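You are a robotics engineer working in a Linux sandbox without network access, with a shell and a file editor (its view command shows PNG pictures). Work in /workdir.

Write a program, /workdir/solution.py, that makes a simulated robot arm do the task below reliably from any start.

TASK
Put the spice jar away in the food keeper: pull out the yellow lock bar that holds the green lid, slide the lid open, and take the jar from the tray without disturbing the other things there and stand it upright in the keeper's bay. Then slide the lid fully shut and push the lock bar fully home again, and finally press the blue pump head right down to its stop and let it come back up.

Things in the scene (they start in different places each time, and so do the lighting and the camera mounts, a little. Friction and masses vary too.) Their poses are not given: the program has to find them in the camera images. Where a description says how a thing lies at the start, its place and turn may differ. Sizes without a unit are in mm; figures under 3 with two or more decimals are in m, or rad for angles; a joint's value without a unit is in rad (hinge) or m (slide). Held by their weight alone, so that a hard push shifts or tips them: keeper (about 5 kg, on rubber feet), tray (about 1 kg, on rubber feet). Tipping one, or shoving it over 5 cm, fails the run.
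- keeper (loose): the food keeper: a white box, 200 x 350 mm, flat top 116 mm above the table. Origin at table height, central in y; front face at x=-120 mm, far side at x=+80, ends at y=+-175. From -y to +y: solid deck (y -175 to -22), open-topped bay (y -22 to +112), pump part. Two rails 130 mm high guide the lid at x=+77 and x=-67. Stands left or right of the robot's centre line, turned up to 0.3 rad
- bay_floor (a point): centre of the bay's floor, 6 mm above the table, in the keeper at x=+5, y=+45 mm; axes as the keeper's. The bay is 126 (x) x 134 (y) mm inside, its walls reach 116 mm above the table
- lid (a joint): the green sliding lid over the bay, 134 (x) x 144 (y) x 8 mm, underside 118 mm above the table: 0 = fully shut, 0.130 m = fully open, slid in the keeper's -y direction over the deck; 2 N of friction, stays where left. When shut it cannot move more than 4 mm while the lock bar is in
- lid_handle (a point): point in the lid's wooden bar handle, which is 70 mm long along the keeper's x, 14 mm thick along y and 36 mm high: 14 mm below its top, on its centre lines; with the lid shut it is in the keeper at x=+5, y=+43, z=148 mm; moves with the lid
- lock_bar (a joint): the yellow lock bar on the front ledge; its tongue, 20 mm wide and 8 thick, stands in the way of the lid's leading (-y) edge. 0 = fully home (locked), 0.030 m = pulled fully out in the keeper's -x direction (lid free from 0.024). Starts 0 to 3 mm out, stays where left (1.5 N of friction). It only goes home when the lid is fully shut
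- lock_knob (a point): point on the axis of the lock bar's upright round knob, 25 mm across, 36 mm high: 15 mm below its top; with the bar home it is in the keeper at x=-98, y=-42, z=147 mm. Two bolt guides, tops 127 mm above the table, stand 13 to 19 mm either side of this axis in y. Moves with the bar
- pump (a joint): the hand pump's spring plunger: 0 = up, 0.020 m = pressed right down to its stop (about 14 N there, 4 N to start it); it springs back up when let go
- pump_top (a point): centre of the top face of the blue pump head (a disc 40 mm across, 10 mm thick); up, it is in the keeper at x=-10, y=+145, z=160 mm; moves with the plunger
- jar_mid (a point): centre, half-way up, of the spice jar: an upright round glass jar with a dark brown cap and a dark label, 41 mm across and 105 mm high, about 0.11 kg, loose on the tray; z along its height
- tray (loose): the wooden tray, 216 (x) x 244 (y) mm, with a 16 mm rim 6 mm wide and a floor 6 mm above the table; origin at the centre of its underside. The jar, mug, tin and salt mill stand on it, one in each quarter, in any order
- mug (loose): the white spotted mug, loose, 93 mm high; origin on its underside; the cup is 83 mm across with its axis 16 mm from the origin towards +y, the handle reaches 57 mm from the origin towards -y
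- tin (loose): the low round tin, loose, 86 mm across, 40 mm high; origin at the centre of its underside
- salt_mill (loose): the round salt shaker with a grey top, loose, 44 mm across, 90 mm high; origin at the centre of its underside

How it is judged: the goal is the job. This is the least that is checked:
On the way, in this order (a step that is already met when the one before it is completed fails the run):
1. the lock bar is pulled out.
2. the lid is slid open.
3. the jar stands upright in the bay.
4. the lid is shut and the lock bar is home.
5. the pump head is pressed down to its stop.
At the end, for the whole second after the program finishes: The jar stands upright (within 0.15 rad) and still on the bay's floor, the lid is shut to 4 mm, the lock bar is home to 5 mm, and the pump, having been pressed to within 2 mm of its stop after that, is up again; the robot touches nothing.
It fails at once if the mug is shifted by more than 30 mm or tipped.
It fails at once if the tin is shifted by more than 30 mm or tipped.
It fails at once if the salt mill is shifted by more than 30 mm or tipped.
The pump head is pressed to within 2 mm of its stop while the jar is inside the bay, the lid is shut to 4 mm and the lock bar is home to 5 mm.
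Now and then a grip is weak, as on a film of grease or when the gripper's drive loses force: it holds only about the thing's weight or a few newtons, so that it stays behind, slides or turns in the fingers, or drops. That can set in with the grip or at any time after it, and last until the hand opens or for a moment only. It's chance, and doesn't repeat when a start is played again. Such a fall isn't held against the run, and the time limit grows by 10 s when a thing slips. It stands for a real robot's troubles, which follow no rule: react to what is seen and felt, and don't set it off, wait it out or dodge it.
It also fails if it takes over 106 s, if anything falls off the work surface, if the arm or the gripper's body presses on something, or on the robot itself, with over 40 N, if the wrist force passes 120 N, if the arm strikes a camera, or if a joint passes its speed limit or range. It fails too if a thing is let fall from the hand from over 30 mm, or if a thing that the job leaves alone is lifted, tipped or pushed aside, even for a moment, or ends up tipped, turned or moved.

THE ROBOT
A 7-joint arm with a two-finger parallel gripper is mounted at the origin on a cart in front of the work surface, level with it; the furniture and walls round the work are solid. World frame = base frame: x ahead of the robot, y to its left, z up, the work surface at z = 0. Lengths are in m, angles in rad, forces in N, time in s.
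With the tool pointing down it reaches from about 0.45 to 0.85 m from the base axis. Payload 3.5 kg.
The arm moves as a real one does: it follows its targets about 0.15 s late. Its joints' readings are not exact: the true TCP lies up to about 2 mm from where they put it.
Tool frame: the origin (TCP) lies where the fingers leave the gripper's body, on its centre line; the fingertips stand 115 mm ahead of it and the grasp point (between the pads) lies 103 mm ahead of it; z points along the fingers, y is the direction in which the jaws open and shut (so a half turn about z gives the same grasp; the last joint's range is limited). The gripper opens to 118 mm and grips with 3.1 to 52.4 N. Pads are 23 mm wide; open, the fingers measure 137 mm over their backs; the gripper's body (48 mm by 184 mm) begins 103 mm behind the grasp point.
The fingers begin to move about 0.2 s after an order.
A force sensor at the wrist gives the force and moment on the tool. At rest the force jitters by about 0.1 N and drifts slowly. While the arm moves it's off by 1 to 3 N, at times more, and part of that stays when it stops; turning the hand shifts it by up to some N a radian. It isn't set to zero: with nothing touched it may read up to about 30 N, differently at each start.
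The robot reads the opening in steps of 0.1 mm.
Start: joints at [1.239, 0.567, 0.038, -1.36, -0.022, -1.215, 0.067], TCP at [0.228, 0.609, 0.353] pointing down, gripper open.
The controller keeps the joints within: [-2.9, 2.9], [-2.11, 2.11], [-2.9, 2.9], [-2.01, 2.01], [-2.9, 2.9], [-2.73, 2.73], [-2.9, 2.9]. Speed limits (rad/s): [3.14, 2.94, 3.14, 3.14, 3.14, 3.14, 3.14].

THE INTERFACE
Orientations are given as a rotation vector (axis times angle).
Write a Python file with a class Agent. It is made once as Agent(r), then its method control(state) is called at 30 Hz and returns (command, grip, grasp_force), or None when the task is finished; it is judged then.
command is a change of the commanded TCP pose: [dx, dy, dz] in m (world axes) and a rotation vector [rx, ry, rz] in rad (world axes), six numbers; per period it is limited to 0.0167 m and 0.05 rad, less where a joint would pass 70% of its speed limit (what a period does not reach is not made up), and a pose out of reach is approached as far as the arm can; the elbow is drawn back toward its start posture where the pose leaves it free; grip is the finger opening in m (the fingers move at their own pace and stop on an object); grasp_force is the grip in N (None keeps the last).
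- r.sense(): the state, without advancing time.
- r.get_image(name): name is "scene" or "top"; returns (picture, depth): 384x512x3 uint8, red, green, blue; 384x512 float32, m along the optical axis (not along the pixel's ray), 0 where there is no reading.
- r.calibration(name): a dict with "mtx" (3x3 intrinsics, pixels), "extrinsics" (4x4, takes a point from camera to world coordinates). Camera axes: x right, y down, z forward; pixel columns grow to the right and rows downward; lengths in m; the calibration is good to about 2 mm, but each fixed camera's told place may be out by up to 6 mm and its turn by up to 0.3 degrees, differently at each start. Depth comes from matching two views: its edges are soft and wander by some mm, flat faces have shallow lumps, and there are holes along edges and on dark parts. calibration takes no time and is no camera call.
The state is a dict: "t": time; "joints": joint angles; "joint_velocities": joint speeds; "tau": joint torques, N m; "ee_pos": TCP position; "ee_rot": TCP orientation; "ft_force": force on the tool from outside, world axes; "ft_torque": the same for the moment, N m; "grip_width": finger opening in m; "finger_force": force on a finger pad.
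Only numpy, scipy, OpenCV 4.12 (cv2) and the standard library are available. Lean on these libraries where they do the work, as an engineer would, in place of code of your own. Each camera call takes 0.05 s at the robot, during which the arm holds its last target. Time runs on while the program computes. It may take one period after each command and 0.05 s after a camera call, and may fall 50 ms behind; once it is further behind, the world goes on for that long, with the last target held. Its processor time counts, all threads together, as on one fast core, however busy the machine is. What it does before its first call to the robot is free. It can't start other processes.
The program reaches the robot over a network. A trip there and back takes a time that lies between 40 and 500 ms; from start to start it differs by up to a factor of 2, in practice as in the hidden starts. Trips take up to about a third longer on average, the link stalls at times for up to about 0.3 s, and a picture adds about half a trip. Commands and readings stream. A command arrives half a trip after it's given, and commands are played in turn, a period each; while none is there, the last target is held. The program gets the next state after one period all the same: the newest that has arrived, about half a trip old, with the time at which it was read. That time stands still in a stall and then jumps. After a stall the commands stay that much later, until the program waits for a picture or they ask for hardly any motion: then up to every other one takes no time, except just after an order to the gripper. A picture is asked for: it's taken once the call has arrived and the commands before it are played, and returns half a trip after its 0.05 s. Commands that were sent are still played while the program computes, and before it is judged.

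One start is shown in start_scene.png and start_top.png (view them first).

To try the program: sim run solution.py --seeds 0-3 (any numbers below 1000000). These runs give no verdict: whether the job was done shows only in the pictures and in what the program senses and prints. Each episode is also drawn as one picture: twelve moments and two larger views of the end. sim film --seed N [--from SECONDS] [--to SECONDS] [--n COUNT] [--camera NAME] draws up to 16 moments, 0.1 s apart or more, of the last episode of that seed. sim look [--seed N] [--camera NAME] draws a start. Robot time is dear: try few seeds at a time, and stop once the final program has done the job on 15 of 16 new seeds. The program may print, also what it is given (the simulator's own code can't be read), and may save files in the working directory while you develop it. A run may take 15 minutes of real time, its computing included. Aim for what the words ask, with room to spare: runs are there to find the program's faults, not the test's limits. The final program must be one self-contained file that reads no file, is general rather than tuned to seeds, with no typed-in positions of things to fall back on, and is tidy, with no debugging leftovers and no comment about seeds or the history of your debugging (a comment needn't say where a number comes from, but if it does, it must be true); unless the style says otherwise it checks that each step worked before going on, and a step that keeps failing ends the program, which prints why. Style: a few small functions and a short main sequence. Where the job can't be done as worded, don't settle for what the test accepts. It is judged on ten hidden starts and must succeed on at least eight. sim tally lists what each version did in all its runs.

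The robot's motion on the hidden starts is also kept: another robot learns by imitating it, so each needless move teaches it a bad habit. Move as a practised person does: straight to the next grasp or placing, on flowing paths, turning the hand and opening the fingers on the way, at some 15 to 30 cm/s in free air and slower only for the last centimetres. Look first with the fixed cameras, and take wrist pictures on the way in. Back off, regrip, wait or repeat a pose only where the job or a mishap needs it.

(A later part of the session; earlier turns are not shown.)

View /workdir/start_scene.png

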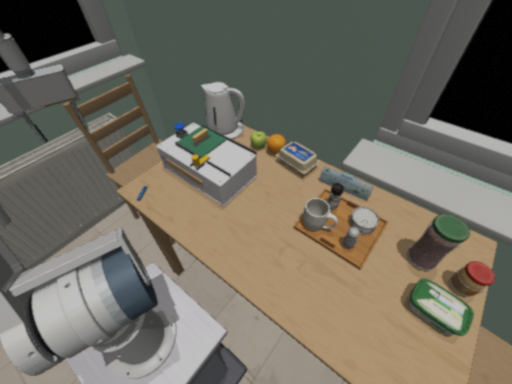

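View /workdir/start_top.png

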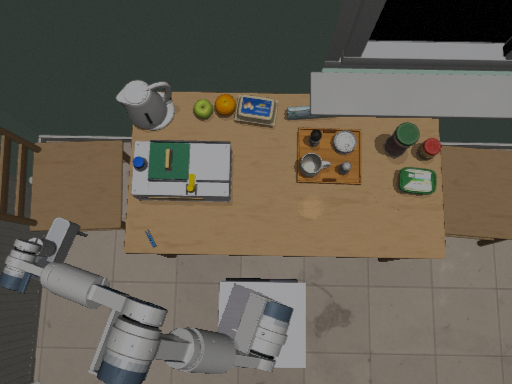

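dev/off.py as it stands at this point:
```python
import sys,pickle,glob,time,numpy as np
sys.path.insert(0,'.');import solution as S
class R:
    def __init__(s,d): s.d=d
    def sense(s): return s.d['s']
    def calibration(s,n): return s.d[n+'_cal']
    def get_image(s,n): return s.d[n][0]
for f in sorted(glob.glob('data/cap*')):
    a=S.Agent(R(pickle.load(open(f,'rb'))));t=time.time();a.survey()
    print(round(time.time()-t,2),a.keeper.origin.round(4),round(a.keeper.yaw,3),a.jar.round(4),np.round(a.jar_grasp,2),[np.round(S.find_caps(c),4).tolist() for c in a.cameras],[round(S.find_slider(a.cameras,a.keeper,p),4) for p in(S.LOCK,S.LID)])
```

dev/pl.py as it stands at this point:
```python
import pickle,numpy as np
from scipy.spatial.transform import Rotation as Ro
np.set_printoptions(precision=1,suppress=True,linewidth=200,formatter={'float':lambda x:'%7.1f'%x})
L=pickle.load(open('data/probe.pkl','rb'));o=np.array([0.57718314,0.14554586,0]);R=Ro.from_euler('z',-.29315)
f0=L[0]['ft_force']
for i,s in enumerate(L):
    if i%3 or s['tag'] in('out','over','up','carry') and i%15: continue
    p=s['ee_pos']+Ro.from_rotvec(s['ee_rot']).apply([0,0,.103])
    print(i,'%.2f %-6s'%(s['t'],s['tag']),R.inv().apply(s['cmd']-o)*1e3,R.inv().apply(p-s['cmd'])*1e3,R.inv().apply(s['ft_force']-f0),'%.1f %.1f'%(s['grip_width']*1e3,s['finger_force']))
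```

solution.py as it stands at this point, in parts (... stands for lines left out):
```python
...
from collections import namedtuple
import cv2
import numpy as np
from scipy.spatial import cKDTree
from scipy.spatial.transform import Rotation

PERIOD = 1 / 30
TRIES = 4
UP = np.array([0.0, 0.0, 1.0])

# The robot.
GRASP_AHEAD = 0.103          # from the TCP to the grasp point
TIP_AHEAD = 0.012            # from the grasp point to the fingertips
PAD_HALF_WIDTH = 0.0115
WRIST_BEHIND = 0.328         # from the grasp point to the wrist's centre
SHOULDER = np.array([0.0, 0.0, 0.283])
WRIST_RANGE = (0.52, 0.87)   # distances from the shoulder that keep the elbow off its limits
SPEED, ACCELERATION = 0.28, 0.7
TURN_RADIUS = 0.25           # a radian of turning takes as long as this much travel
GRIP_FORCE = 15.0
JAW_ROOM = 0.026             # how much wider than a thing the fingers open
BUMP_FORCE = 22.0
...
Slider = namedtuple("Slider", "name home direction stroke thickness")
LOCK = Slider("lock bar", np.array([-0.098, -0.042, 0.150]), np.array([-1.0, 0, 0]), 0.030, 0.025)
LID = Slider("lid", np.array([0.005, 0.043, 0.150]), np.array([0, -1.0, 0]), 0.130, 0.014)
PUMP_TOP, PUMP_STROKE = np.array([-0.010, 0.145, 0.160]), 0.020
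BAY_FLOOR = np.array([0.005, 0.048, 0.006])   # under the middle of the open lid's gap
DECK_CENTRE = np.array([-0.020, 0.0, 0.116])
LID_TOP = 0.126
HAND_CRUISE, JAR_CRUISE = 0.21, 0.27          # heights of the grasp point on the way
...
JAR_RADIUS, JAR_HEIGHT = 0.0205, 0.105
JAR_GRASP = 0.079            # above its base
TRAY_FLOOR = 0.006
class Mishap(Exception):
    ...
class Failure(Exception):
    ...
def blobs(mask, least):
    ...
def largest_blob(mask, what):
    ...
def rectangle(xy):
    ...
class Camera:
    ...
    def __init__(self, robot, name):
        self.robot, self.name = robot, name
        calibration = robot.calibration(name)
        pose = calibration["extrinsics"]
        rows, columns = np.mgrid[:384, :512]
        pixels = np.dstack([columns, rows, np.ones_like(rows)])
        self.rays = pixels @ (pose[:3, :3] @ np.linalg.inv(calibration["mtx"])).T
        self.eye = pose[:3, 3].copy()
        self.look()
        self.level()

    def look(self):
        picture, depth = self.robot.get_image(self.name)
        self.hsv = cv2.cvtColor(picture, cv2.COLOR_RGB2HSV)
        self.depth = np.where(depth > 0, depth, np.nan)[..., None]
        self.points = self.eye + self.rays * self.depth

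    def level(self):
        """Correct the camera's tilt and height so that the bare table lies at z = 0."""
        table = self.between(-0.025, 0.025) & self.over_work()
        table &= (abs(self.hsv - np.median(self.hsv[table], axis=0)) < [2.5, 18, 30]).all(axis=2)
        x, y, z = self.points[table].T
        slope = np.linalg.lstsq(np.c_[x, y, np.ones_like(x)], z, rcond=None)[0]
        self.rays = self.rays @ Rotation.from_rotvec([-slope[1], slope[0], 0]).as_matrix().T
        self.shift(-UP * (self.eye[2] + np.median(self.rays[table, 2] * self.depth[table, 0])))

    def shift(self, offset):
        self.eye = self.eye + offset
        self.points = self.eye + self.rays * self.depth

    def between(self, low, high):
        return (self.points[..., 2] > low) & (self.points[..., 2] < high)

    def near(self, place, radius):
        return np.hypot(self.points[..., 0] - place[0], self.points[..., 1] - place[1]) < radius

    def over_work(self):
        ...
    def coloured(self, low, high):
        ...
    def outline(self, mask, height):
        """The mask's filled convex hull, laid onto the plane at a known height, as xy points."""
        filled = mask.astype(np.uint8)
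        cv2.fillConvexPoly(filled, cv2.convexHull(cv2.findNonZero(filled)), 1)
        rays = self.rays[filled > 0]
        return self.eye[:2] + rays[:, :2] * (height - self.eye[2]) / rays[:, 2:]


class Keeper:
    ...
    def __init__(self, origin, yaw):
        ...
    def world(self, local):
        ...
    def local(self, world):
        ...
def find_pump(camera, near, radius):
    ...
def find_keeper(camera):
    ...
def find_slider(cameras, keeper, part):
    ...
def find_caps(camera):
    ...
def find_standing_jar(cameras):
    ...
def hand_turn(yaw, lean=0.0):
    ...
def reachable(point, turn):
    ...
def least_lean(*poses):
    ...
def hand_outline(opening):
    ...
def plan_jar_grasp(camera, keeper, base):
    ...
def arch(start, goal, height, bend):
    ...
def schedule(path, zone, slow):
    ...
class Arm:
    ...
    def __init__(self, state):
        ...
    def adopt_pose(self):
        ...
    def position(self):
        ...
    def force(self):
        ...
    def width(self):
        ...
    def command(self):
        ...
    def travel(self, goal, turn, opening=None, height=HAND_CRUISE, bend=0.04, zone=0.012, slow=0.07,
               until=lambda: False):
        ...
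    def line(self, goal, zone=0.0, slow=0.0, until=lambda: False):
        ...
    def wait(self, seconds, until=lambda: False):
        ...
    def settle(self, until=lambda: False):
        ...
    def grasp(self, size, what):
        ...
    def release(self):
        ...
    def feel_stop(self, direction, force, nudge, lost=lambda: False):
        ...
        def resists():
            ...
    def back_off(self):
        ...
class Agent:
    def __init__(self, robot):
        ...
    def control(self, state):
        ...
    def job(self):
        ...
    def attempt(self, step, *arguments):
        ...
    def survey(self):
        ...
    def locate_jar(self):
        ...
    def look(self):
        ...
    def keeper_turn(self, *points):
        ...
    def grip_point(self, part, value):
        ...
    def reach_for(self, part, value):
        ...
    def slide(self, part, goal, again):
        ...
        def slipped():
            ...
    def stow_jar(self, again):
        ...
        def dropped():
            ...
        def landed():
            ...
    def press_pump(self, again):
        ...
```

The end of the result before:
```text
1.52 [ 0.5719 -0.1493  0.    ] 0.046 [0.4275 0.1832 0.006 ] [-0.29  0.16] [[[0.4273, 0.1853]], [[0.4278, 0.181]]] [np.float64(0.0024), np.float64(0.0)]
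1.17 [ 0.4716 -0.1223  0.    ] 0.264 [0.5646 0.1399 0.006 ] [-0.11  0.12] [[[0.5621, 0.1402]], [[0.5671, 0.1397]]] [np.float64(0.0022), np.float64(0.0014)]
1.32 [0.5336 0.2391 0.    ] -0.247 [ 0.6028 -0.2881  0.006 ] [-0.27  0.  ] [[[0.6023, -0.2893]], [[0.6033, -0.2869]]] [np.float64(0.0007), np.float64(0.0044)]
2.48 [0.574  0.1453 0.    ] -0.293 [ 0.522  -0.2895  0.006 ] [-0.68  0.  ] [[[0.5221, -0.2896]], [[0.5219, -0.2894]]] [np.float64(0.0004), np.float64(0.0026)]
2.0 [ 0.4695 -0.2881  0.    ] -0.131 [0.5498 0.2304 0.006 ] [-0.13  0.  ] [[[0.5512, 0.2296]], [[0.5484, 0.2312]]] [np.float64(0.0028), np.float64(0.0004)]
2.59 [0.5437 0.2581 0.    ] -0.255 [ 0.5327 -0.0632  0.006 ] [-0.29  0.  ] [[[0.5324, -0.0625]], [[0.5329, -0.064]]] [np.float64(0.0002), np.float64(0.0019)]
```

```bash
cd /workdir; python3 -m cProfile -s tottime dev/off.py | sed -n '1,30p' | cut -c1-150; env | grep -i thread
```

```text
1.25 [ 0.5719 -0.1493  0.    ] 0.046 [0.4275 0.1832 0.006 ] [-0.29  0.16] [[[0.4273, 0.1853]], [[0.4278, 0.181]]] [np.float64(0.0024), np.float64(0.0)
0.82 [ 0.4716 -0.1223  0.    ] 0.264 [0.5646 0.1399 0.006 ] [-0.11  0.12] [[[0.5621, 0.1402]], [[0.5671, 0.1397]]] [np.float64(0.0022), np.float64(0.0
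1.48 [0.5336 0.2391 0.    ] -0.247 [ 0.6028 -0.2881  0.006 ] [-0.27  0.  ] [[[0.6023, -0.2893]], [[0.6033, -0.2869]]] [np.float64(0.0007), np.float64(
0.96 [0.574  0.1453 0.    ] -0.293 [ 0.522  -0.2895  0.006 ] [-0.68  0.  ] [[[0.5221, -0.2896]], [[0.5219, -0.2894]]] [np.float64(0.0004), np.float64(
1.05 [ 0.4695 -0.2881  0.    ] -0.131 [0.5498 0.2304 0.006 ] [-0.13  0.  ] [[[0.5512, 0.2296]], [[0.5484, 0.2312]]] [np.float64(0.0028), np.float64(0.
1.51 [0.5437 0.2581 0.    ] -0.255 [ 0.5327 -0.0632  0.006 ] [-0.29  0.  ] [[[0.5324, -0.0625]], [[0.5329, -0.064]]] [np.float64(0.0002), np.float64(0
         533701 function calls (519029 primitive calls) in 7.972 seconds

   Ordered by: internal time

   ncalls  tottime  percall  cumtime  percall filename:lineno(function)
       12    2.753    0.229    2.764    0.230 solution.py:92(look)
       24    1.915    0.080    1.915    0.080 solution.py:107(shift)
       12    0.936    0.078    6.307    0.526 solution.py:81(__init__)
       84    0.468    0.006    0.468    0.006 solution.py:114(near)
       12    0.238    0.020    0.239    0.020 _shape_base_impl.py:676(dstack)
      126    0.236    0.002    0.236    0.002 solution.py:111(between)
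       12    0.150    0.012    2.325    0.194 solution.py:98(level)
        6    0.102    0.017    0.201    0.033 solution.py:231(plan_jar_grasp)
      809    0.059    0.000    0.059    0.000 {method 'reduce' of 'numpy.ufunc' objects}
    64/61    0.056    0.001    0.061    0.001 {built-in method _imp.create_dynamic}
      363    0.055    0.000    0.055    0.000 {built-in method marshal.loads}
       84    0.053    0.001    0.080    0.001 solution.py:124(outline)
       48    0.040    0.001    0.373    0.008 solution.py:117(over_work)
       60    0.033    0.001    0.033    0.001 {connectedComponentsWithStats}
       24    0.032    0.001    0.321    0.013 solution.py:178(find_caps)
       12    0.027    0.002    0.091    0.008 solution.py:168(find_slider)
        6    0.024    0.004    0.024    0.004 {built-in method _pickle.load}
       12    0.024    0.002    0.040    0.003 _index_tricks_impl.py:147(__getitem__)
       60    0.022    0.000    0.060    0.001 solution.py:58(blobs)
```

```bash
cd /workdir; python3 - <<'E'
s=open('solution.py').read()
a=s.index("        rows, columns = np.mgrid");b=s.index("    def between")
s=s[:a]+'''        self.eye = pose[:3, 3].copy()
        self.to_ray = pose[:3, :3] @ np.linalg.inv(calibration["mtx"])   # from (column, row, 1)
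        self.points = np.empty_like(PIXELS)
        self.look()
        self.level()

    def look(self):
        picture, depth = self.robot.get_image(self.name)
        self.hsv = cv2.cvtColor(picture, cv2.COLOR_RGB2HSV)
        self.scaled_pixels = PIXELS * np.where(depth > 0, depth, np.float32("nan"))[..., None]
        self.project()

    def project(self):
        cv2.transform(self.scaled_pixels, np.c_[self.to_ray, self.eye], self.points)

    def shift(self, offset):
        self.eye += offset
        self.project()

    def level(self):
        """Correct the camera's tilt and height so that the bare table lies at z = 0."""
        table = self.between(-0.025, 0.025) & self.over_work()
        wood, spread = np.median(self.hsv[table], axis=0), np.array([2, 17, 29])
        x, y, z = self.points[table & self.coloured(wood - spread, wood + spread)].T.astype(float)
        plane = np.linalg.lstsq(np.c_[x, y, np.ones_like(x)], z, rcond=None)[0]
        self.to_ray = Rotation.from_rotvec([-plane[1], plane[0], 0]).as_matrix() @ self.to_ray
        self.shift(-UP * (plane @ [*self.eye[:2], 1.0]))

'''+s[b:]
s=s.replace("return np.hypot(self.points[..., 0] - place[0], self.points[..., 1] - place[1]) < radius",
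"x, y = np.float32(place[:2])\n        return (self.points[..., 0] - x)**2 + (self.points[..., 1] - y)**2 < radius**2")
s=s.replace("rays = self.rays[filled > 0]","rays = PIXELS[filled > 0] @ self.to_ray.T")
s=s.replace("UP = np.array([0.0, 0.0, 1.0])\n","UP = np.array([0.0, 0.0, 1.0])\nPIXELS = np.dstack([*np.meshgrid(range(512), range(384)), np.ones((384, 512))]).astype(np.float32)\n")
open('solution.py','w').write(s)
E
python3 dev/off.py; cat solution.py dev/wrap.txt > dev/run.py; sim run dev/run.py --seeds 1-3
```

```text
0.11 [ 0.5719 -0.1493  0.    ] 0.046 [0.4275 0.1831 0.006 ] [-0.29  0.16] [[[0.4273, 0.1853]], [[0.4277, 0.181]]] [np.float64(0.0024), np.float64(0.0)]
0.11 [ 0.4716 -0.1223  0.    ] 0.264 [0.5646 0.1399 0.006 ] [-0.11  0.12] [[[0.5621, 0.1402]], [[0.567, 0.1397]]] [np.float64(0.0022), np.float64(0.0014)]
0.25 [0.5336 0.2391 0.    ] -0.247 [ 0.6028 -0.2881  0.006 ] [-0.27  0.  ] [[[0.6023, -0.2893]], [[0.6033, -0.2869]]] [np.float64(0.0007), np.float64(0.0044)]
1.17 [0.574  0.1453 0.    ] -0.293 [ 0.522  -0.2895  0.006 ] [-0.68  0.  ] [[[0.5221, -0.2896]], [[0.5219, -0.2894]]] [np.float64(0.0004), np.float64(0.0026)]
0.8 [ 0.4695 -0.2881  0.    ] -0.131 [0.5497 0.2304 0.006 ] [-0.13  0.  ] [[[0.5511, 0.2296]], [[0.5484, 0.2311]]] [np.float64(0.0028), np.float64(0.0004)]
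0.12 [0.5437 0.258  0.    ] -0.255 [ 0.5327 -0.0632  0.006 ] [-0.29  0.  ] [[[0.5324, -0.0625]], [[0.5329, -0.064]]] [np.float64(0.0002), np.float64(0.0018)]
seed 1: ran (37.8 s, 0.28 s of it while the program computed)
  peaks (forces smoothed over 0.04 s; joint_speed as a share of its limit): {'wrist_N': 42.07, 'joint_speed': 0.26}
  printed:
    14.5 s: the hand bumped into something
    Done.
    /workdir/data/run_18143708.pkl keeper (array([ 0.472, -0.122,  0.   ]), np.float64(0.26)) jar [0.566 0.132 0.006] [0.05 0.12] bias [ 0. -0.  0.] q4 -1.94
seed 2: ran (34.29 s, 0.17 s of it while the program computed)
  peaks (forces smoothed over 0.04 s; joint_speed as a share of its limit): {'wrist_N': 31.72, 'joint_speed': 0.19}
  printed:
    Done.
    /workdir/data/run_18137192.pkl keeper (array([0.534, 0.239, 0.   ]), np.float64(-0.25)) jar [ 0.603 -0.288  0.006] [-0.27  0.  ] bias [0.7 2.9 0. ] q4 -1.91
seed 3: ran (33.24 s, 0.28 s of it while the program computed)
  peaks (forces smoothed over 0.04 s; joint_speed as a share of its limit): {'wrist_N': 35.52, 'joint_speed': 0.24}
  printed:
    Done.
    /workdir/data/run_18132828.pkl keeper (array([ 0.572, -0.149,  0.   ]), np.float64(0.05)) jar [0.427 0.183 0.006] [-0.29  0.16] bias [ 0.  -0.5  0. ] q4 -1.92
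seed 1 drawn, picture: /workdir/pics/film_10_1.png
seed 2 drawn, picture: /workdir/pics/film_10_2.png
seed 3 drawn, picture: /workdir/pics/film_10_3.png
3 run
```

View /workdir/pics/film_10_1.png

```bash
cd /workdir; cat > dev/pl.py <<'E'
import pickle,numpy as np,sys
from scipy.spatial.transform import Rotation as Ro
d=pickle.load(open(sys.argv[1],'rb'));L=d['log'];o,yaw=d['k'];R=Ro.from_euler('z',-yaw)
f=lambda v:' '.join('%.1f'%x for x in v)
if len(sys.argv)>2:
  for i,s in enumerate(L):
    if float(sys.argv[2])<=s['t']<=float(sys.argv[3]) and i%int(sys.argv[4])==0:
        print('%.2f %s'%(s['t'],s['tag']),'| aim',f(R.apply(s['aim']-o)*1e3),'| pos',f(R.apply(s['pos']-o)*1e3),'| F',f(R.apply(s['F'])),'| %.1f %.1f'%(s['grip_width']*1e3,s['finger_force']))
else:
  import itertools
  for tag,g in itertools.groupby(L,lambda s:s['tag']):
    g=list(g);s=g[-1];F=R.apply([x['F'] for x in g])
    print('%.2f %.2f %s'%(g[0]['t'],len(g)/30,tag),'| aim',f(R.apply(s['aim']-o)*1e3),'| pos',f(R.apply(s['pos']-o)*1e3),'| Fend',f(F[-1]),'| Fmax',f(F[abs(F).argmax(0),range(3)]),'| %.1f %.1f'%(s['grip_width']*1e3,s['finger_force']))
E
python3 dev/pl.py data/run_18143708.pkl; echo; python3 dev/pl.py data/run_18137192.pkl; python3 dev/pl.py data/run_18143708.pkl 12.5 15.5 2
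```

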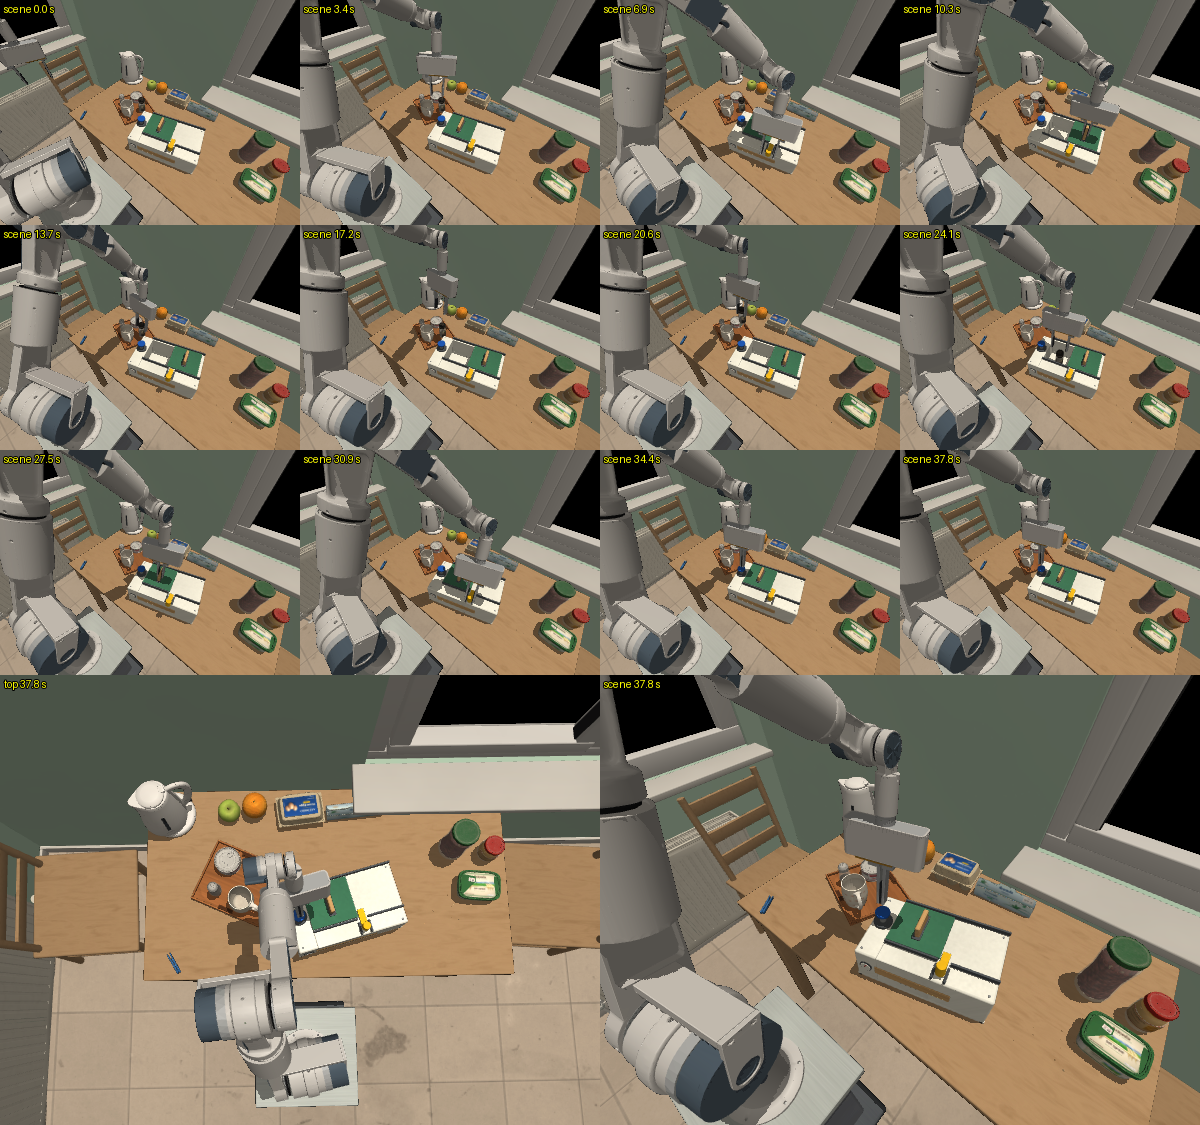

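```text
0.00 4.13 slide/reach_for/travel | aim -98.0 -42.0 150.0 | pos -94.9 -40.5 180.9 | Fend -0.0 -0.1 0.3 | Fmax -3.1 -1.9 2.8 | 51.0 0.0
4.77 0.67 slide/grasp/wait | aim -98.0 -42.0 150.0 | pos -97.6 -41.7 151.0 | Fend -1.3 1.2 4.8 | Fmax -1.3 2.0 4.8 | 24.7 15.0
5.42 0.70 slide/line | aim -133.0 -42.0 150.0 | pos -119.1 -41.9 149.7 | Fend 1.5 -3.5 21.2 | Fmax 2.0 -4.3 28.6 | 24.7 15.0
6.14 0.20 slide/feel_stop/settle/wait | aim -133.0 -42.0 150.0 | pos -126.6 -42.0 149.6 | Fend 5.4 -2.3 23.0 | Fmax 5.4 -3.7 24.2 | 24.7 15.0
6.33 0.43 slide/release/wait | aim -126.7 -42.0 150.0 | pos -126.9 -42.1 149.5 | Fend -1.5 1.1 0.5 | Fmax 10.2 2.1 25.6 | 25.6 0.0
6.77 1.60 slide/reach_for/travel | aim 5.0 43.0 150.0 | pos 7.0 39.5 187.9 | Fend 0.2 0.8 -0.9 | Fmax 1.3 2.8 -1.9 | 40.0 0.0
8.36 0.67 slide/grasp/wait | aim 5.0 43.0 150.0 | pos 5.9 43.4 151.4 | Fend 1.0 1.2 3.4 | Fmax 1.4 1.2 3.4 | 14.0 15.0
9.03 1.13 slide/line | aim 5.0 -92.0 150.0 | pos 6.5 -76.5 151.1 | Fend 3.2 0.9 29.0 | Fmax 6.7 4.4 29.0 | 14.0 15.0
10.15 0.23 slide/feel_stop/settle/wait | aim 5.0 -92.0 150.0 | pos 6.6 -87.0 151.2 | Fend 3.2 1.1 25.5 | Fmax 3.6 2.1 28.7 | 14.0 15.0
10.39 0.47 slide/release/wait | aim 5.0 -87.1 150.0 | pos 6.7 -87.1 150.0 | Fend 3.4 -0.2 1.6 | Fmax 3.4 12.1 32.1 | 14.3 0.4
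10.86 2.57 stow_jar/travel | aim 159.2 228.1 85.0 | pos 161.1 229.0 121.6 | Fend -0.6 -1.3 -2.7 | Fmax -1.4 -1.7 -2.7 | 67.0 0.0
13.44 0.67 stow_jar/grasp/wait | aim 159.2 228.1 85.0 | pos 159.7 228.9 85.9 | Fend -0.8 0.0 4.3 | Fmax -1.9 -2.2 4.3 | 40.4 15.0
14.11 0.43 stow_jar/travel | aim 159.2 228.1 150.3 | pos 160.2 228.8 85.8 | Fend -1.1 0.5 2.6 | Fmax -2.3 0.9 11.4 | 40.4 15.0
14.54 0.50 back_off/release/wait | aim 159.2 228.1 150.3 | pos 158.1 228.1 148.4 | Fend 3.5 -2.5 -19.5 | Fmax 4.9 -3.2 -22.9 | 43.1 0.0
15.03 0.70 back_off/line | aim 159.2 228.1 232.0 | pos 159.2 228.1 184.4 | Fend 3.0 -1.7 -22.2 | Fmax 3.8 -2.9 -22.2 | 66.4 0.0
15.72 1.20 back_off/settle/wait | aim 159.2 228.1 232.0 | pos 160.0 228.1 233.2 | Fend 3.3 -2.2 -20.5 | Fmax 3.8 -2.6 -22.3 | 66.4 0.0
16.93 1.23 stow_jar/travel | aim 157.1 220.9 85.0 | pos 156.5 221.9 114.8 | Fend 0.3 0.5 -1.0 | Fmax 3.4 -2.2 -20.4 | 67.0 0.0
18.86 0.70 stow_jar/grasp/wait | aim 157.1 220.9 85.0 | pos 156.8 220.3 85.1 | Fend 0.9 -0.8 2.4 | Fmax 0.9 -0.8 2.4 | 40.4 15.0
19.57 2.90 stow_jar/travel | aim 5.0 48.0 83.0 | pos 5.8 47.8 95.2 | Fend 1.1 0.4 -0.7 | Fmax 1.7 1.7 -5.8 | 40.4 15.0
22.49 0.27 stow_jar/feel_stop/settle/wait | aim 5.0 48.0 83.0 | pos 4.5 47.3 85.1 | Fend 0.3 0.4 -0.7 | Fmax 1.1 0.9 -0.7 | 40.4 15.0
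22.73 0.47 stow_jar/release/wait | aim 5.0 48.0 84.7 | pos 3.9 46.6 84.4 | Fend 0.4 0.9 -1.0 | Fmax 2.5 6.3 31.8 | 43.1 0.0
23.22 1.73 stow_jar/reach_for/travel | aim 5.0 -87.0 150.0 | pos 3.8 -84.9 184.1 | Fend -1.0 -0.0 -0.6 | Fmax -1.7 -1.8 -1.5 | 40.0 0.0
24.95 0.60 slide/grasp/wait | aim 5.0 -87.0 150.0 | pos 4.6 -87.0 149.8 | Fend -0.8 0.4 2.5 | Fmax -0.8 3.2 2.5 | 14.0 15.0
25.89 1.13 slide/line | aim 5.0 48.0 150.0 | pos 4.4 35.1 148.4 | Fend -4.8 -1.5 26.7 | Fmax -5.8 -4.8 31.4 | 14.0 15.0
27.02 0.37 slide/feel_stop/settle/wait | aim 5.0 48.0 150.0 | pos 4.4 42.9 148.4 | Fend -4.6 -2.4 29.4 | Fmax -5.0 -2.7 29.4 | 14.0 15.0
27.40 0.43 slide/release/wait | aim 5.0 43.6 150.0 | pos 4.3 43.8 148.1 | Fend -2.2 -1.7 1.9 | Fmax -5.3 -10.0 25.6 | 14.8 0.8
27.82 1.60 slide/reach_for/travel | aim -128.0 -42.0 150.0 | pos -126.3 -41.1 177.4 | Fend -0.3 1.5 -0.4 | Fmax -2.5 1.7 2.0 | 51.0 0.0
29.43 0.67 slide/grasp/wait | aim -128.0 -42.0 150.0 | pos -128.8 -42.3 149.9 | Fend -0.4 4.2 8.9 | Fmax -2.4 7.3 8.9 | 24.7 15.0
30.09 0.70 slide/line | aim -93.0 -42.0 150.0 | pos -113.6 -42.1 149.7 | Fend -2.6 15.1 23.1 | Fmax -2.6 15.4 23.9 | 24.7 15.0
30.79 0.47 slide/feel_stop/settle/wait | aim -93.0 -42.0 150.0 | pos -102.9 -42.0 149.7 | Fend -1.8 15.4 21.3 | Fmax -2.6 15.4 23.4 | 24.7 15.0
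31.27 0.17 slide/feel_stop/line | aim -89.0 -42.0 150.0 | pos -102.8 -42.0 149.7 | Fend -1.9 15.2 20.9 | Fmax -1.9 15.3 21.1 | 24.7 15.0
31.43 0.47 slide/feel_stop/settle/wait | aim -89.0 -42.0 150.0 | pos -98.9 -42.0 149.7 | Fend -2.4 15.4 21.3 | Fmax -2.4 15.6 22.3 | 24.7 15.0
31.90 0.17 slide/feel_stop/line | aim -85.0 -42.0 150.0 | pos -99.0 -42.0 149.7 | Fend -2.3 15.5 20.8 | Fmax -2.3 15.5 21.0 | 24.7 15.0
32.07 0.23 slide/feel_stop/settle/wait | aim -85.0 -42.0 150.0 | pos -98.8 -42.0 149.8 | Fend -5.8 14.6 17.6 | Fmax -5.8 15.6 20.9 | 24.7 15.0
32.27 0.43 slide/release/wait | aim -98.7 -42.0 150.0 | pos -98.6 -41.8 148.6 | Fend -0.3 0.2 -0.9 | Fmax -10.3 13.6 27.8 | 26.3 0.0
32.73 2.30 press_pump/travel | aim -7.6 145.0 150.0 | pos -7.8 144.3 162.9 | Fend -1.3 -4.1 9.6 | Fmax 1.7 -4.1 9.6 | 0.4 4.5
35.03 0.27 press_pump/feel_stop/settle/wait | aim -7.6 145.0 150.0 | pos -7.7 144.4 153.5 | Fend -2.3 -6.9 13.3 | Fmax -2.3 -6.9 13.3 | 0.4 6.8
35.30 0.63 press_pump/line | aim -7.6 145.0 214.0 | pos -8.7 145.5 172.2 | Fend 2.2 -2.2 4.9 | Fmax 5.1 -9.6 42.8 | 0.4 1.9
35.92 0.13 press_pump/settle/wait | aim -7.6 145.0 214.0 | pos -10.0 147.7 190.9 | Fend -0.3 1.1 -0.6 | Fmax -0.7 1.2 1.9 | 0.4 0.0
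36.07 0.03  | aim -7.6 145.0 214.0 | pos -9.9 148.0 194.9 | Fend 0.6 0.9 -0.0 | Fmax 0.6 0.9 -0.0 | 0.4 0.0

0.00 2.83 slide/reach_for/travel | aim -98.0 -42.0 150.0 | pos -96.8 -39.6 188.1 | Fend -0.3 -0.1 0.7 | Fmax -2.0 1.8 -1.2 | 51.0 0.0
3.63 0.67 slide/grasp/wait | aim -98.0 -42.0 150.0 | pos -97.9 -39.0 150.3 | Fend -0.1 3.1 18.8 | Fmax -1.4 21.9 18.8 | 24.7 15.0
4.31 0.70 slide/line | aim -133.0 -42.0 150.0 | pos -116.2 -41.9 150.0 | Fend 0.6 3.4 14.2 | Fmax -5.7 6.2 31.6 | 24.7 15.0
5.01 0.43 slide/feel_stop/settle/wait | aim -133.0 -42.0 150.0 | pos -128.1 -41.7 149.9 | Fend 6.2 -2.3 18.5 | Fmax 6.2 3.3 21.0 | 24.7 15.0
5.40 0.50 slide/release/wait | aim -128.2 -42.0 150.0 | pos -128.5 -41.8 149.5 | Fend -0.8 1.1 -1.5 | Fmax 8.1 -3.0 20.4 | 27.2 0.0
5.92 1.53 slide/reach_for/travel | aim 5.0 43.0 150.0 | pos -0.5 39.3 186.0 | Fend 0.1 -0.8 0.1 | Fmax 2.1 -1.5 1.6 | 40.0 0.0
7.47 0.67 slide/grasp/wait | aim 5.0 43.0 150.0 | pos 5.4 43.1 150.2 | Fend -2.2 -1.2 9.0 | Fmax -2.2 -1.3 9.0 | 14.0 15.0
8.14 1.13 slide/line | aim 5.0 -92.0 150.0 | pos 6.0 -69.9 150.1 | Fend 0.2 2.5 14.0 | Fmax -11.5 -5.9 26.7 | 14.0 15.1
9.27 0.47 slide/feel_stop/settle/wait | aim 5.0 -92.0 150.0 | pos 6.2 -87.1 150.1 | Fend -1.2 2.5 17.8 | Fmax -1.2 2.5 18.1 | 14.0 15.0
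9.73 0.57 slide/release/wait | aim 5.0 -87.2 150.0 | pos 6.3 -87.5 149.8 | Fend -0.4 -1.3 -2.2 | Fmax -4.8 12.0 19.2 | 16.6 0.0
10.31 2.90 stow_jar/travel | aim 196.2 -494.7 85.0 | pos 199.8 -494.6 143.1 | Fend 0.9 0.2 0.2 | Fmax 1.9 -1.5 -1.3 | 67.0 0.0
13.18 0.73 stow_jar/grasp/wait | aim 196.2 -494.7 85.0 | pos 196.8 -494.7 86.1 | Fend -0.3 0.5 3.6 | Fmax 0.6 1.4 3.6 | 40.4 15.0
13.94 4.17 stow_jar/travel | aim 5.0 48.0 83.0 | pos 5.4 49.9 105.5 | Fend 0.4 -0.3 -0.8 | Fmax 2.7 2.4 -13.3 | 40.4 15.0
18.10 0.43 stow_jar/feel_stop/settle/wait | aim 5.0 48.0 83.0 | pos 5.4 48.4 87.1 | Fend 0.1 -0.1 -0.6 | Fmax 0.9 -1.0 -1.7 | 40.4 15.0
18.53 0.63 stow_jar/release/wait | aim 5.0 48.0 85.7 | pos 5.3 48.2 85.5 | Fend -0.2 -1.0 -1.1 | Fmax -2.6 -1.0 21.9 | 43.1 0.0
19.14 1.73 stow_jar/reach_for/travel | aim 5.0 -87.0 150.0 | pos 7.0 -73.1 200.2 | Fend 0.1 -3.0 0.6 | Fmax -1.6 -3.0 1.7 | 40.0 0.0
20.90 0.67 slide/grasp/wait | aim 5.0 -87.0 150.0 | pos 5.5 -87.1 150.7 | Fend 0.3 -1.2 4.1 | Fmax 0.8 -2.8 4.1 | 14.0 15.0
22.04 1.13 slide/line | aim 5.0 48.0 150.0 | pos 5.2 23.4 150.4 | Fend -10.7 -3.5 29.3 | Fmax -11.1 -6.4 29.3 | 14.0 15.0
23.17 0.43 slide/feel_stop/settle/wait | aim 5.0 48.0 150.0 | pos 5.1 41.6 150.4 | Fend -9.9 -3.1 24.5 | Fmax -10.3 -3.2 28.1 | 14.0 15.0
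23.62 0.17 slide/feel_stop/line | aim 5.0 52.0 150.0 | pos 5.1 41.9 150.5 | Fend -10.1 -3.0 23.5 | Fmax -10.1 -3.1 24.0 | 14.0 15.0
23.77 0.23 slide/feel_stop/settle/wait | aim 5.0 52.0 150.0 | pos 5.0 42.4 150.5 | Fend -9.8 -3.8 21.7 | Fmax -10.3 -3.8 23.5 | 14.0 15.0
24.03 0.53 slide/release/wait | aim 5.0 42.9 150.0 | pos 5.2 42.9 150.2 | Fend 3.0 -0.5 3.4 | Fmax -10.6 -9.2 30.1 | 14.3 0.1
24.54 1.53 slide/reach_for/travel | aim -128.0 -42.0 150.0 | pos -120.0 -37.0 193.9 | Fend -1.4 -0.2 -1.0 | Fmax -1.4 -1.5 1.6 | 51.0 0.0
26.09 0.73 slide/grasp/wait | aim -128.0 -42.0 150.0 | pos -127.6 -42.1 151.3 | Fend -0.9 -0.9 4.2 | Fmax -1.4 -5.0 4.2 | 24.7 15.0
26.82 0.70 slide/line | aim -93.0 -42.0 150.0 | pos -120.8 -41.9 150.9 | Fend -2.1 -6.7 24.8 | Fmax -3.5 -6.7 26.4 | 24.7 15.0
27.51 0.53 slide/feel_stop/settle/wait | aim -93.0 -42.0 150.0 | pos -97.7 -41.9 150.6 | Fend -5.1 -4.2 27.6 | Fmax -5.1 -8.6 28.9 | 24.7 15.0
28.04 0.17 slide/feel_stop/line | aim -89.0 -42.0 150.0 | pos -97.7 -41.8 150.6 | Fend -5.0 -4.6 26.8 | Fmax -5.1 -4.7 27.3 | 24.7 15.0
28.23 0.23 slide/feel_stop/settle/wait | aim -89.0 -42.0 150.0 | pos -97.7 -41.9 150.6 | Fend -5.1 -4.7 26.7 | Fmax -5.1 -4.7 26.9 | 24.7 15.0
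28.45 0.47 slide/release/wait | aim -97.6 -42.0 150.0 | pos -97.1 -41.6 149.4 | Fend -0.6 0.5 -1.7 | Fmax -14.8 -4.7 28.7 | 26.3 0.0
28.93 2.30 press_pump/travel | aim -10.0 145.0 148.0 | pos -8.7 146.0 171.0 | Fend -0.2 0.2 4.3 | Fmax -1.6 -2.1 4.3 | 0.4 2.2
31.21 0.50 press_pump/feel_stop/settle/wait | aim -10.0 145.0 148.0 | pos -8.6 146.1 152.7 | Fend -0.3 -0.2 13.5 | Fmax 0.9 0.7 13.5 | 0.4 6.7
31.73 0.63 press_pump/line | aim -10.0 145.0 212.0 | pos -9.0 146.1 159.7 | Fend 8.2 2.2 9.6 | Fmax 8.4 -4.5 24.2 | 0.4 4.8
32.35 0.20 press_pump/settle/wait | aim -10.0 145.0 212.0 | pos -13.2 145.2 182.1 | Fend -0.1 0.3 -0.4 | Fmax 7.9 3.0 7.0 | 0.4 0.0
32.55 0.03  | aim -10.0 145.0 212.0 | pos -13.8 146.0 193.1 | Fend -0.8 0.7 0.6 | Fmax -0.8 0.7 0.6 | 0.4 0.0
12.50 stow_jar/travel | aim 154.7 201.4 200.3 | pos 125.9 98.3 215.1 | F -1.3 0.6 1.6 | 67.0 0.0
12.57 stow_jar/travel | aim 156.9 213.5 194.3 | pos 132.2 114.8 215.1 | F 0.5 0.2 0.3 | 67.0 0.0
12.62 stow_jar/travel | aim 158.2 221.6 187.4 | pos 136.5 127.4 214.9 | F 0.6 -0.0 0.0 | 67.0 0.0
12.70 stow_jar/travel | aim 158.9 226.3 179.6 | pos 143.3 148.7 213.9 | F -0.8 -0.0 1.8 | 67.0 0.0
12.78 stow_jar/travel | aim 159.2 228.1 170.4 | pos 148.7 168.2 211.7 | F -0.4 -0.2 0.6 | 67.0 0.0
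12.82 stow_jar/travel | aim 159.2 228.1 158.2 | pos 150.9 178.9 209.8 | F 0.7 0.4 -0.4 | 67.0 0.0
12.88 stow_jar/travel | aim 159.2 228.1 143.0 | pos 152.5 192.7 206.2 | F 0.3 0.1 -1.2 | 67.0 0.0
12.97 stow_jar/travel | aim 159.2 228.1 127.0 | pos 157.5 210.7 198.9 | F -0.2 0.6 0.5 | 67.0 0.0
13.04 stow_jar/travel | aim 159.2 228.1 114.1 | pos 161.4 218.7 192.3 | F -0.3 0.9 0.6 | 67.0 0.0
13.11 stow_jar/travel | aim 159.2 228.1 104.3 | pos 161.9 223.4 182.5 | F 0.0 1.5 0.2 | 67.0 0.0
13.17 stow_jar/travel | aim 159.2 228.1 97.6 | pos 161.5 225.2 172.2 | F -0.2 0.5 0.4 | 67.0 0.0
13.21 stow_jar/travel | aim 159.2 228.1 92.8 | pos 161.4 225.7 164.1 | F 0.5 -0.8 0.4 | 67.0 0.0
13.26 stow_jar/travel | aim 159.2 228.1 88.3 | pos 161.5 226.4 153.5 | F 0.9 -0.2 -1.7 | 67.0 0.0
13.38 stow_jar/travel | aim 159.2 228.1 86.0 | pos 161.2 228.5 128.0 | F 0.1 0.3 -1.6 | 67.0 0.0
13.44 stow_jar/grasp/wait | aim 159.2 228.1 85.0 | pos 161.0 229.5 115.8 | F -1.9 -1.3 -2.4 | 67.0 0.0
13.51 stow_jar/grasp/wait | aim 159.2 228.1 85.0 | pos 160.8 230.0 106.5 | F -0.5 -0.7 -1.9 | 67.0 0.0
13.57 stow_jar/grasp/wait | aim 159.2 228.1 85.0 | pos 160.6 229.8 99.6 | F -0.6 -1.1 -1.3 | 67.0 0.0
13.62 stow_jar/grasp/wait | aim 159.2 228.1 85.0 | pos 160.4 229.6 96.0 | F -0.7 -1.1 -1.6 | 67.0 0.0
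13.70 stow_jar/grasp/wait | aim 159.2 228.1 85.0 | pos 160.1 229.1 90.6 | F -0.5 -1.0 -2.4 | 67.0 0.0
13.78 stow_jar/grasp/wait | aim 159.2 228.1 85.0 | pos 159.8 229.0 87.8 | F -0.1 -1.1 -1.6 | 67.0 0.0
13.82 stow_jar/grasp/wait | aim 159.2 228.1 85.0 | pos 159.7 229.0 87.0 | F -0.0 -1.4 -2.0 | 67.0 0.0
13.91 stow_jar/grasp/wait | aim 159.2 228.1 85.0 | pos 159.7 229.1 86.4 | F -0.2 -0.9 -1.5 | 60.6 0.0
13.97 stow_jar/grasp/wait | aim 159.2 228.1 85.0 | pos 159.7 229.3 86.1 | F -0.4 -0.8 -0.6 | 47.3 0.8
14.03 stow_jar/grasp/wait | aim 159.2 228.1 85.0 | pos 159.7 229.1 86.0 | F -0.3 -0.4 1.4 | 40.4 15.0
14.11 stow_jar/travel | aim 159.2 228.1 86.1 | pos 159.7 228.9 85.9 | F -1.2 0.4 7.1 | 40.4 15.0
14.14 stow_jar/travel | aim 159.2 228.1 88.6 | pos 159.8 228.9 85.9 | F -1.2 0.4 6.8 | 40.4 15.0
14.21 stow_jar/travel | aim 159.2 228.1 94.8 | pos 159.9 228.8 85.8 | F -1.6 0.5 8.6 | 40.4 15.0
14.31 stow_jar/travel | aim 159.2 228.1 104.1 | pos 160.0 228.8 85.8 | F -2.1 0.8 11.1 | 40.4 15.0
14.38 stow_jar/travel | aim 159.2 228.1 116.5 | pos 160.1 228.7 85.8 | F -2.3 0.8 11.4 | 40.4 15.0
14.41 stow_jar/travel | aim 159.2 228.1 132.1 | pos 160.1 228.8 85.7 | F -1.9 0.7 9.5 | 40.4 15.0
14.46 stow_jar/travel | aim 159.2 228.1 150.3 | pos 160.2 228.8 85.8 | F -1.1 0.5 2.6 | 40.4 15.0
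14.57 back_off/release/wait | aim 159.2 228.1 150.3 | pos 160.1 228.6 87.5 | F 3.8 -1.6 -22.9 | 40.4 15.0
14.64 back_off/release/wait | aim 159.2 228.1 150.3 | pos 156.2 228.4 93.6 | F 3.6 -1.9 -21.9 | 40.4 15.0
14.69 back_off/release/wait | aim 159.2 228.1 150.3 | pos 154.6 228.3 101.1 | F 3.0 -2.5 -22.4 | 40.4 15.0
14.78 back_off/release/wait | aim 159.2 228.1 150.3 | pos 155.5 228.2 118.3 | F 4.9 -2.6 -22.5 | 40.4 15.0
14.83 back_off/release/wait | aim 159.2 228.1 150.3 | pos 156.3 228.2 131.9 | F 3.4 -2.2 -20.1 | 40.4 15.0
14.90 back_off/release/wait | aim 159.2 228.1 150.3 | pos 157.6 228.1 143.1 | F 3.6 -3.2 -19.6 | 40.4 15.0
14.95 back_off/release/wait | aim 159.2 228.1 150.3 | pos 158.1 228.1 147.2 | F 2.9 -2.5 -20.7 | 40.4 15.0
15.03 back_off/line | aim 159.2 228.1 151.3 | pos 158.1 228.1 149.0 | F 3.4 -2.7 -20.3 | 49.8 0.0
15.11 back_off/line | aim 159.2 228.1 153.9 | pos 158.2 228.2 149.3 | F 3.3 -2.5 -20.6 | 62.9 0.0
15.17 back_off/line | aim 159.2 228.1 160.1 | pos 158.4 228.1 149.4 | F 3.3 -2.4 -20.5 | 65.4 0.0
15.23 back_off/line | aim 159.2 228.1 169.4 | pos 158.6 228.1 149.5 | F 3.3 -2.2 -20.6 | 66.2 0.0
15.31 back_off/line | aim 159.2 228.1 181.8 | pos 158.7 228.1 149.6 | F 3.4 -2.2 -21.1 | 66.4 0.0
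15.38 back_off/line | aim 159.2 228.1 196.9 | pos 158.8 228.1 150.4 | F 3.8 -2.9 -21.0 | 66.4 0.0
15.42 back_off/line | aim 159.2 228.1 210.1 | pos 158.8 228.1 151.5 | F 3.7 -2.6 -20.5 | 66.4 0.0
15.50 back_off/line | aim 159.2 228.1 220.2 | pos 158.8 228.1 156.2 | F 3.8 -2.1 -21.4 | 66.4 0.0
```

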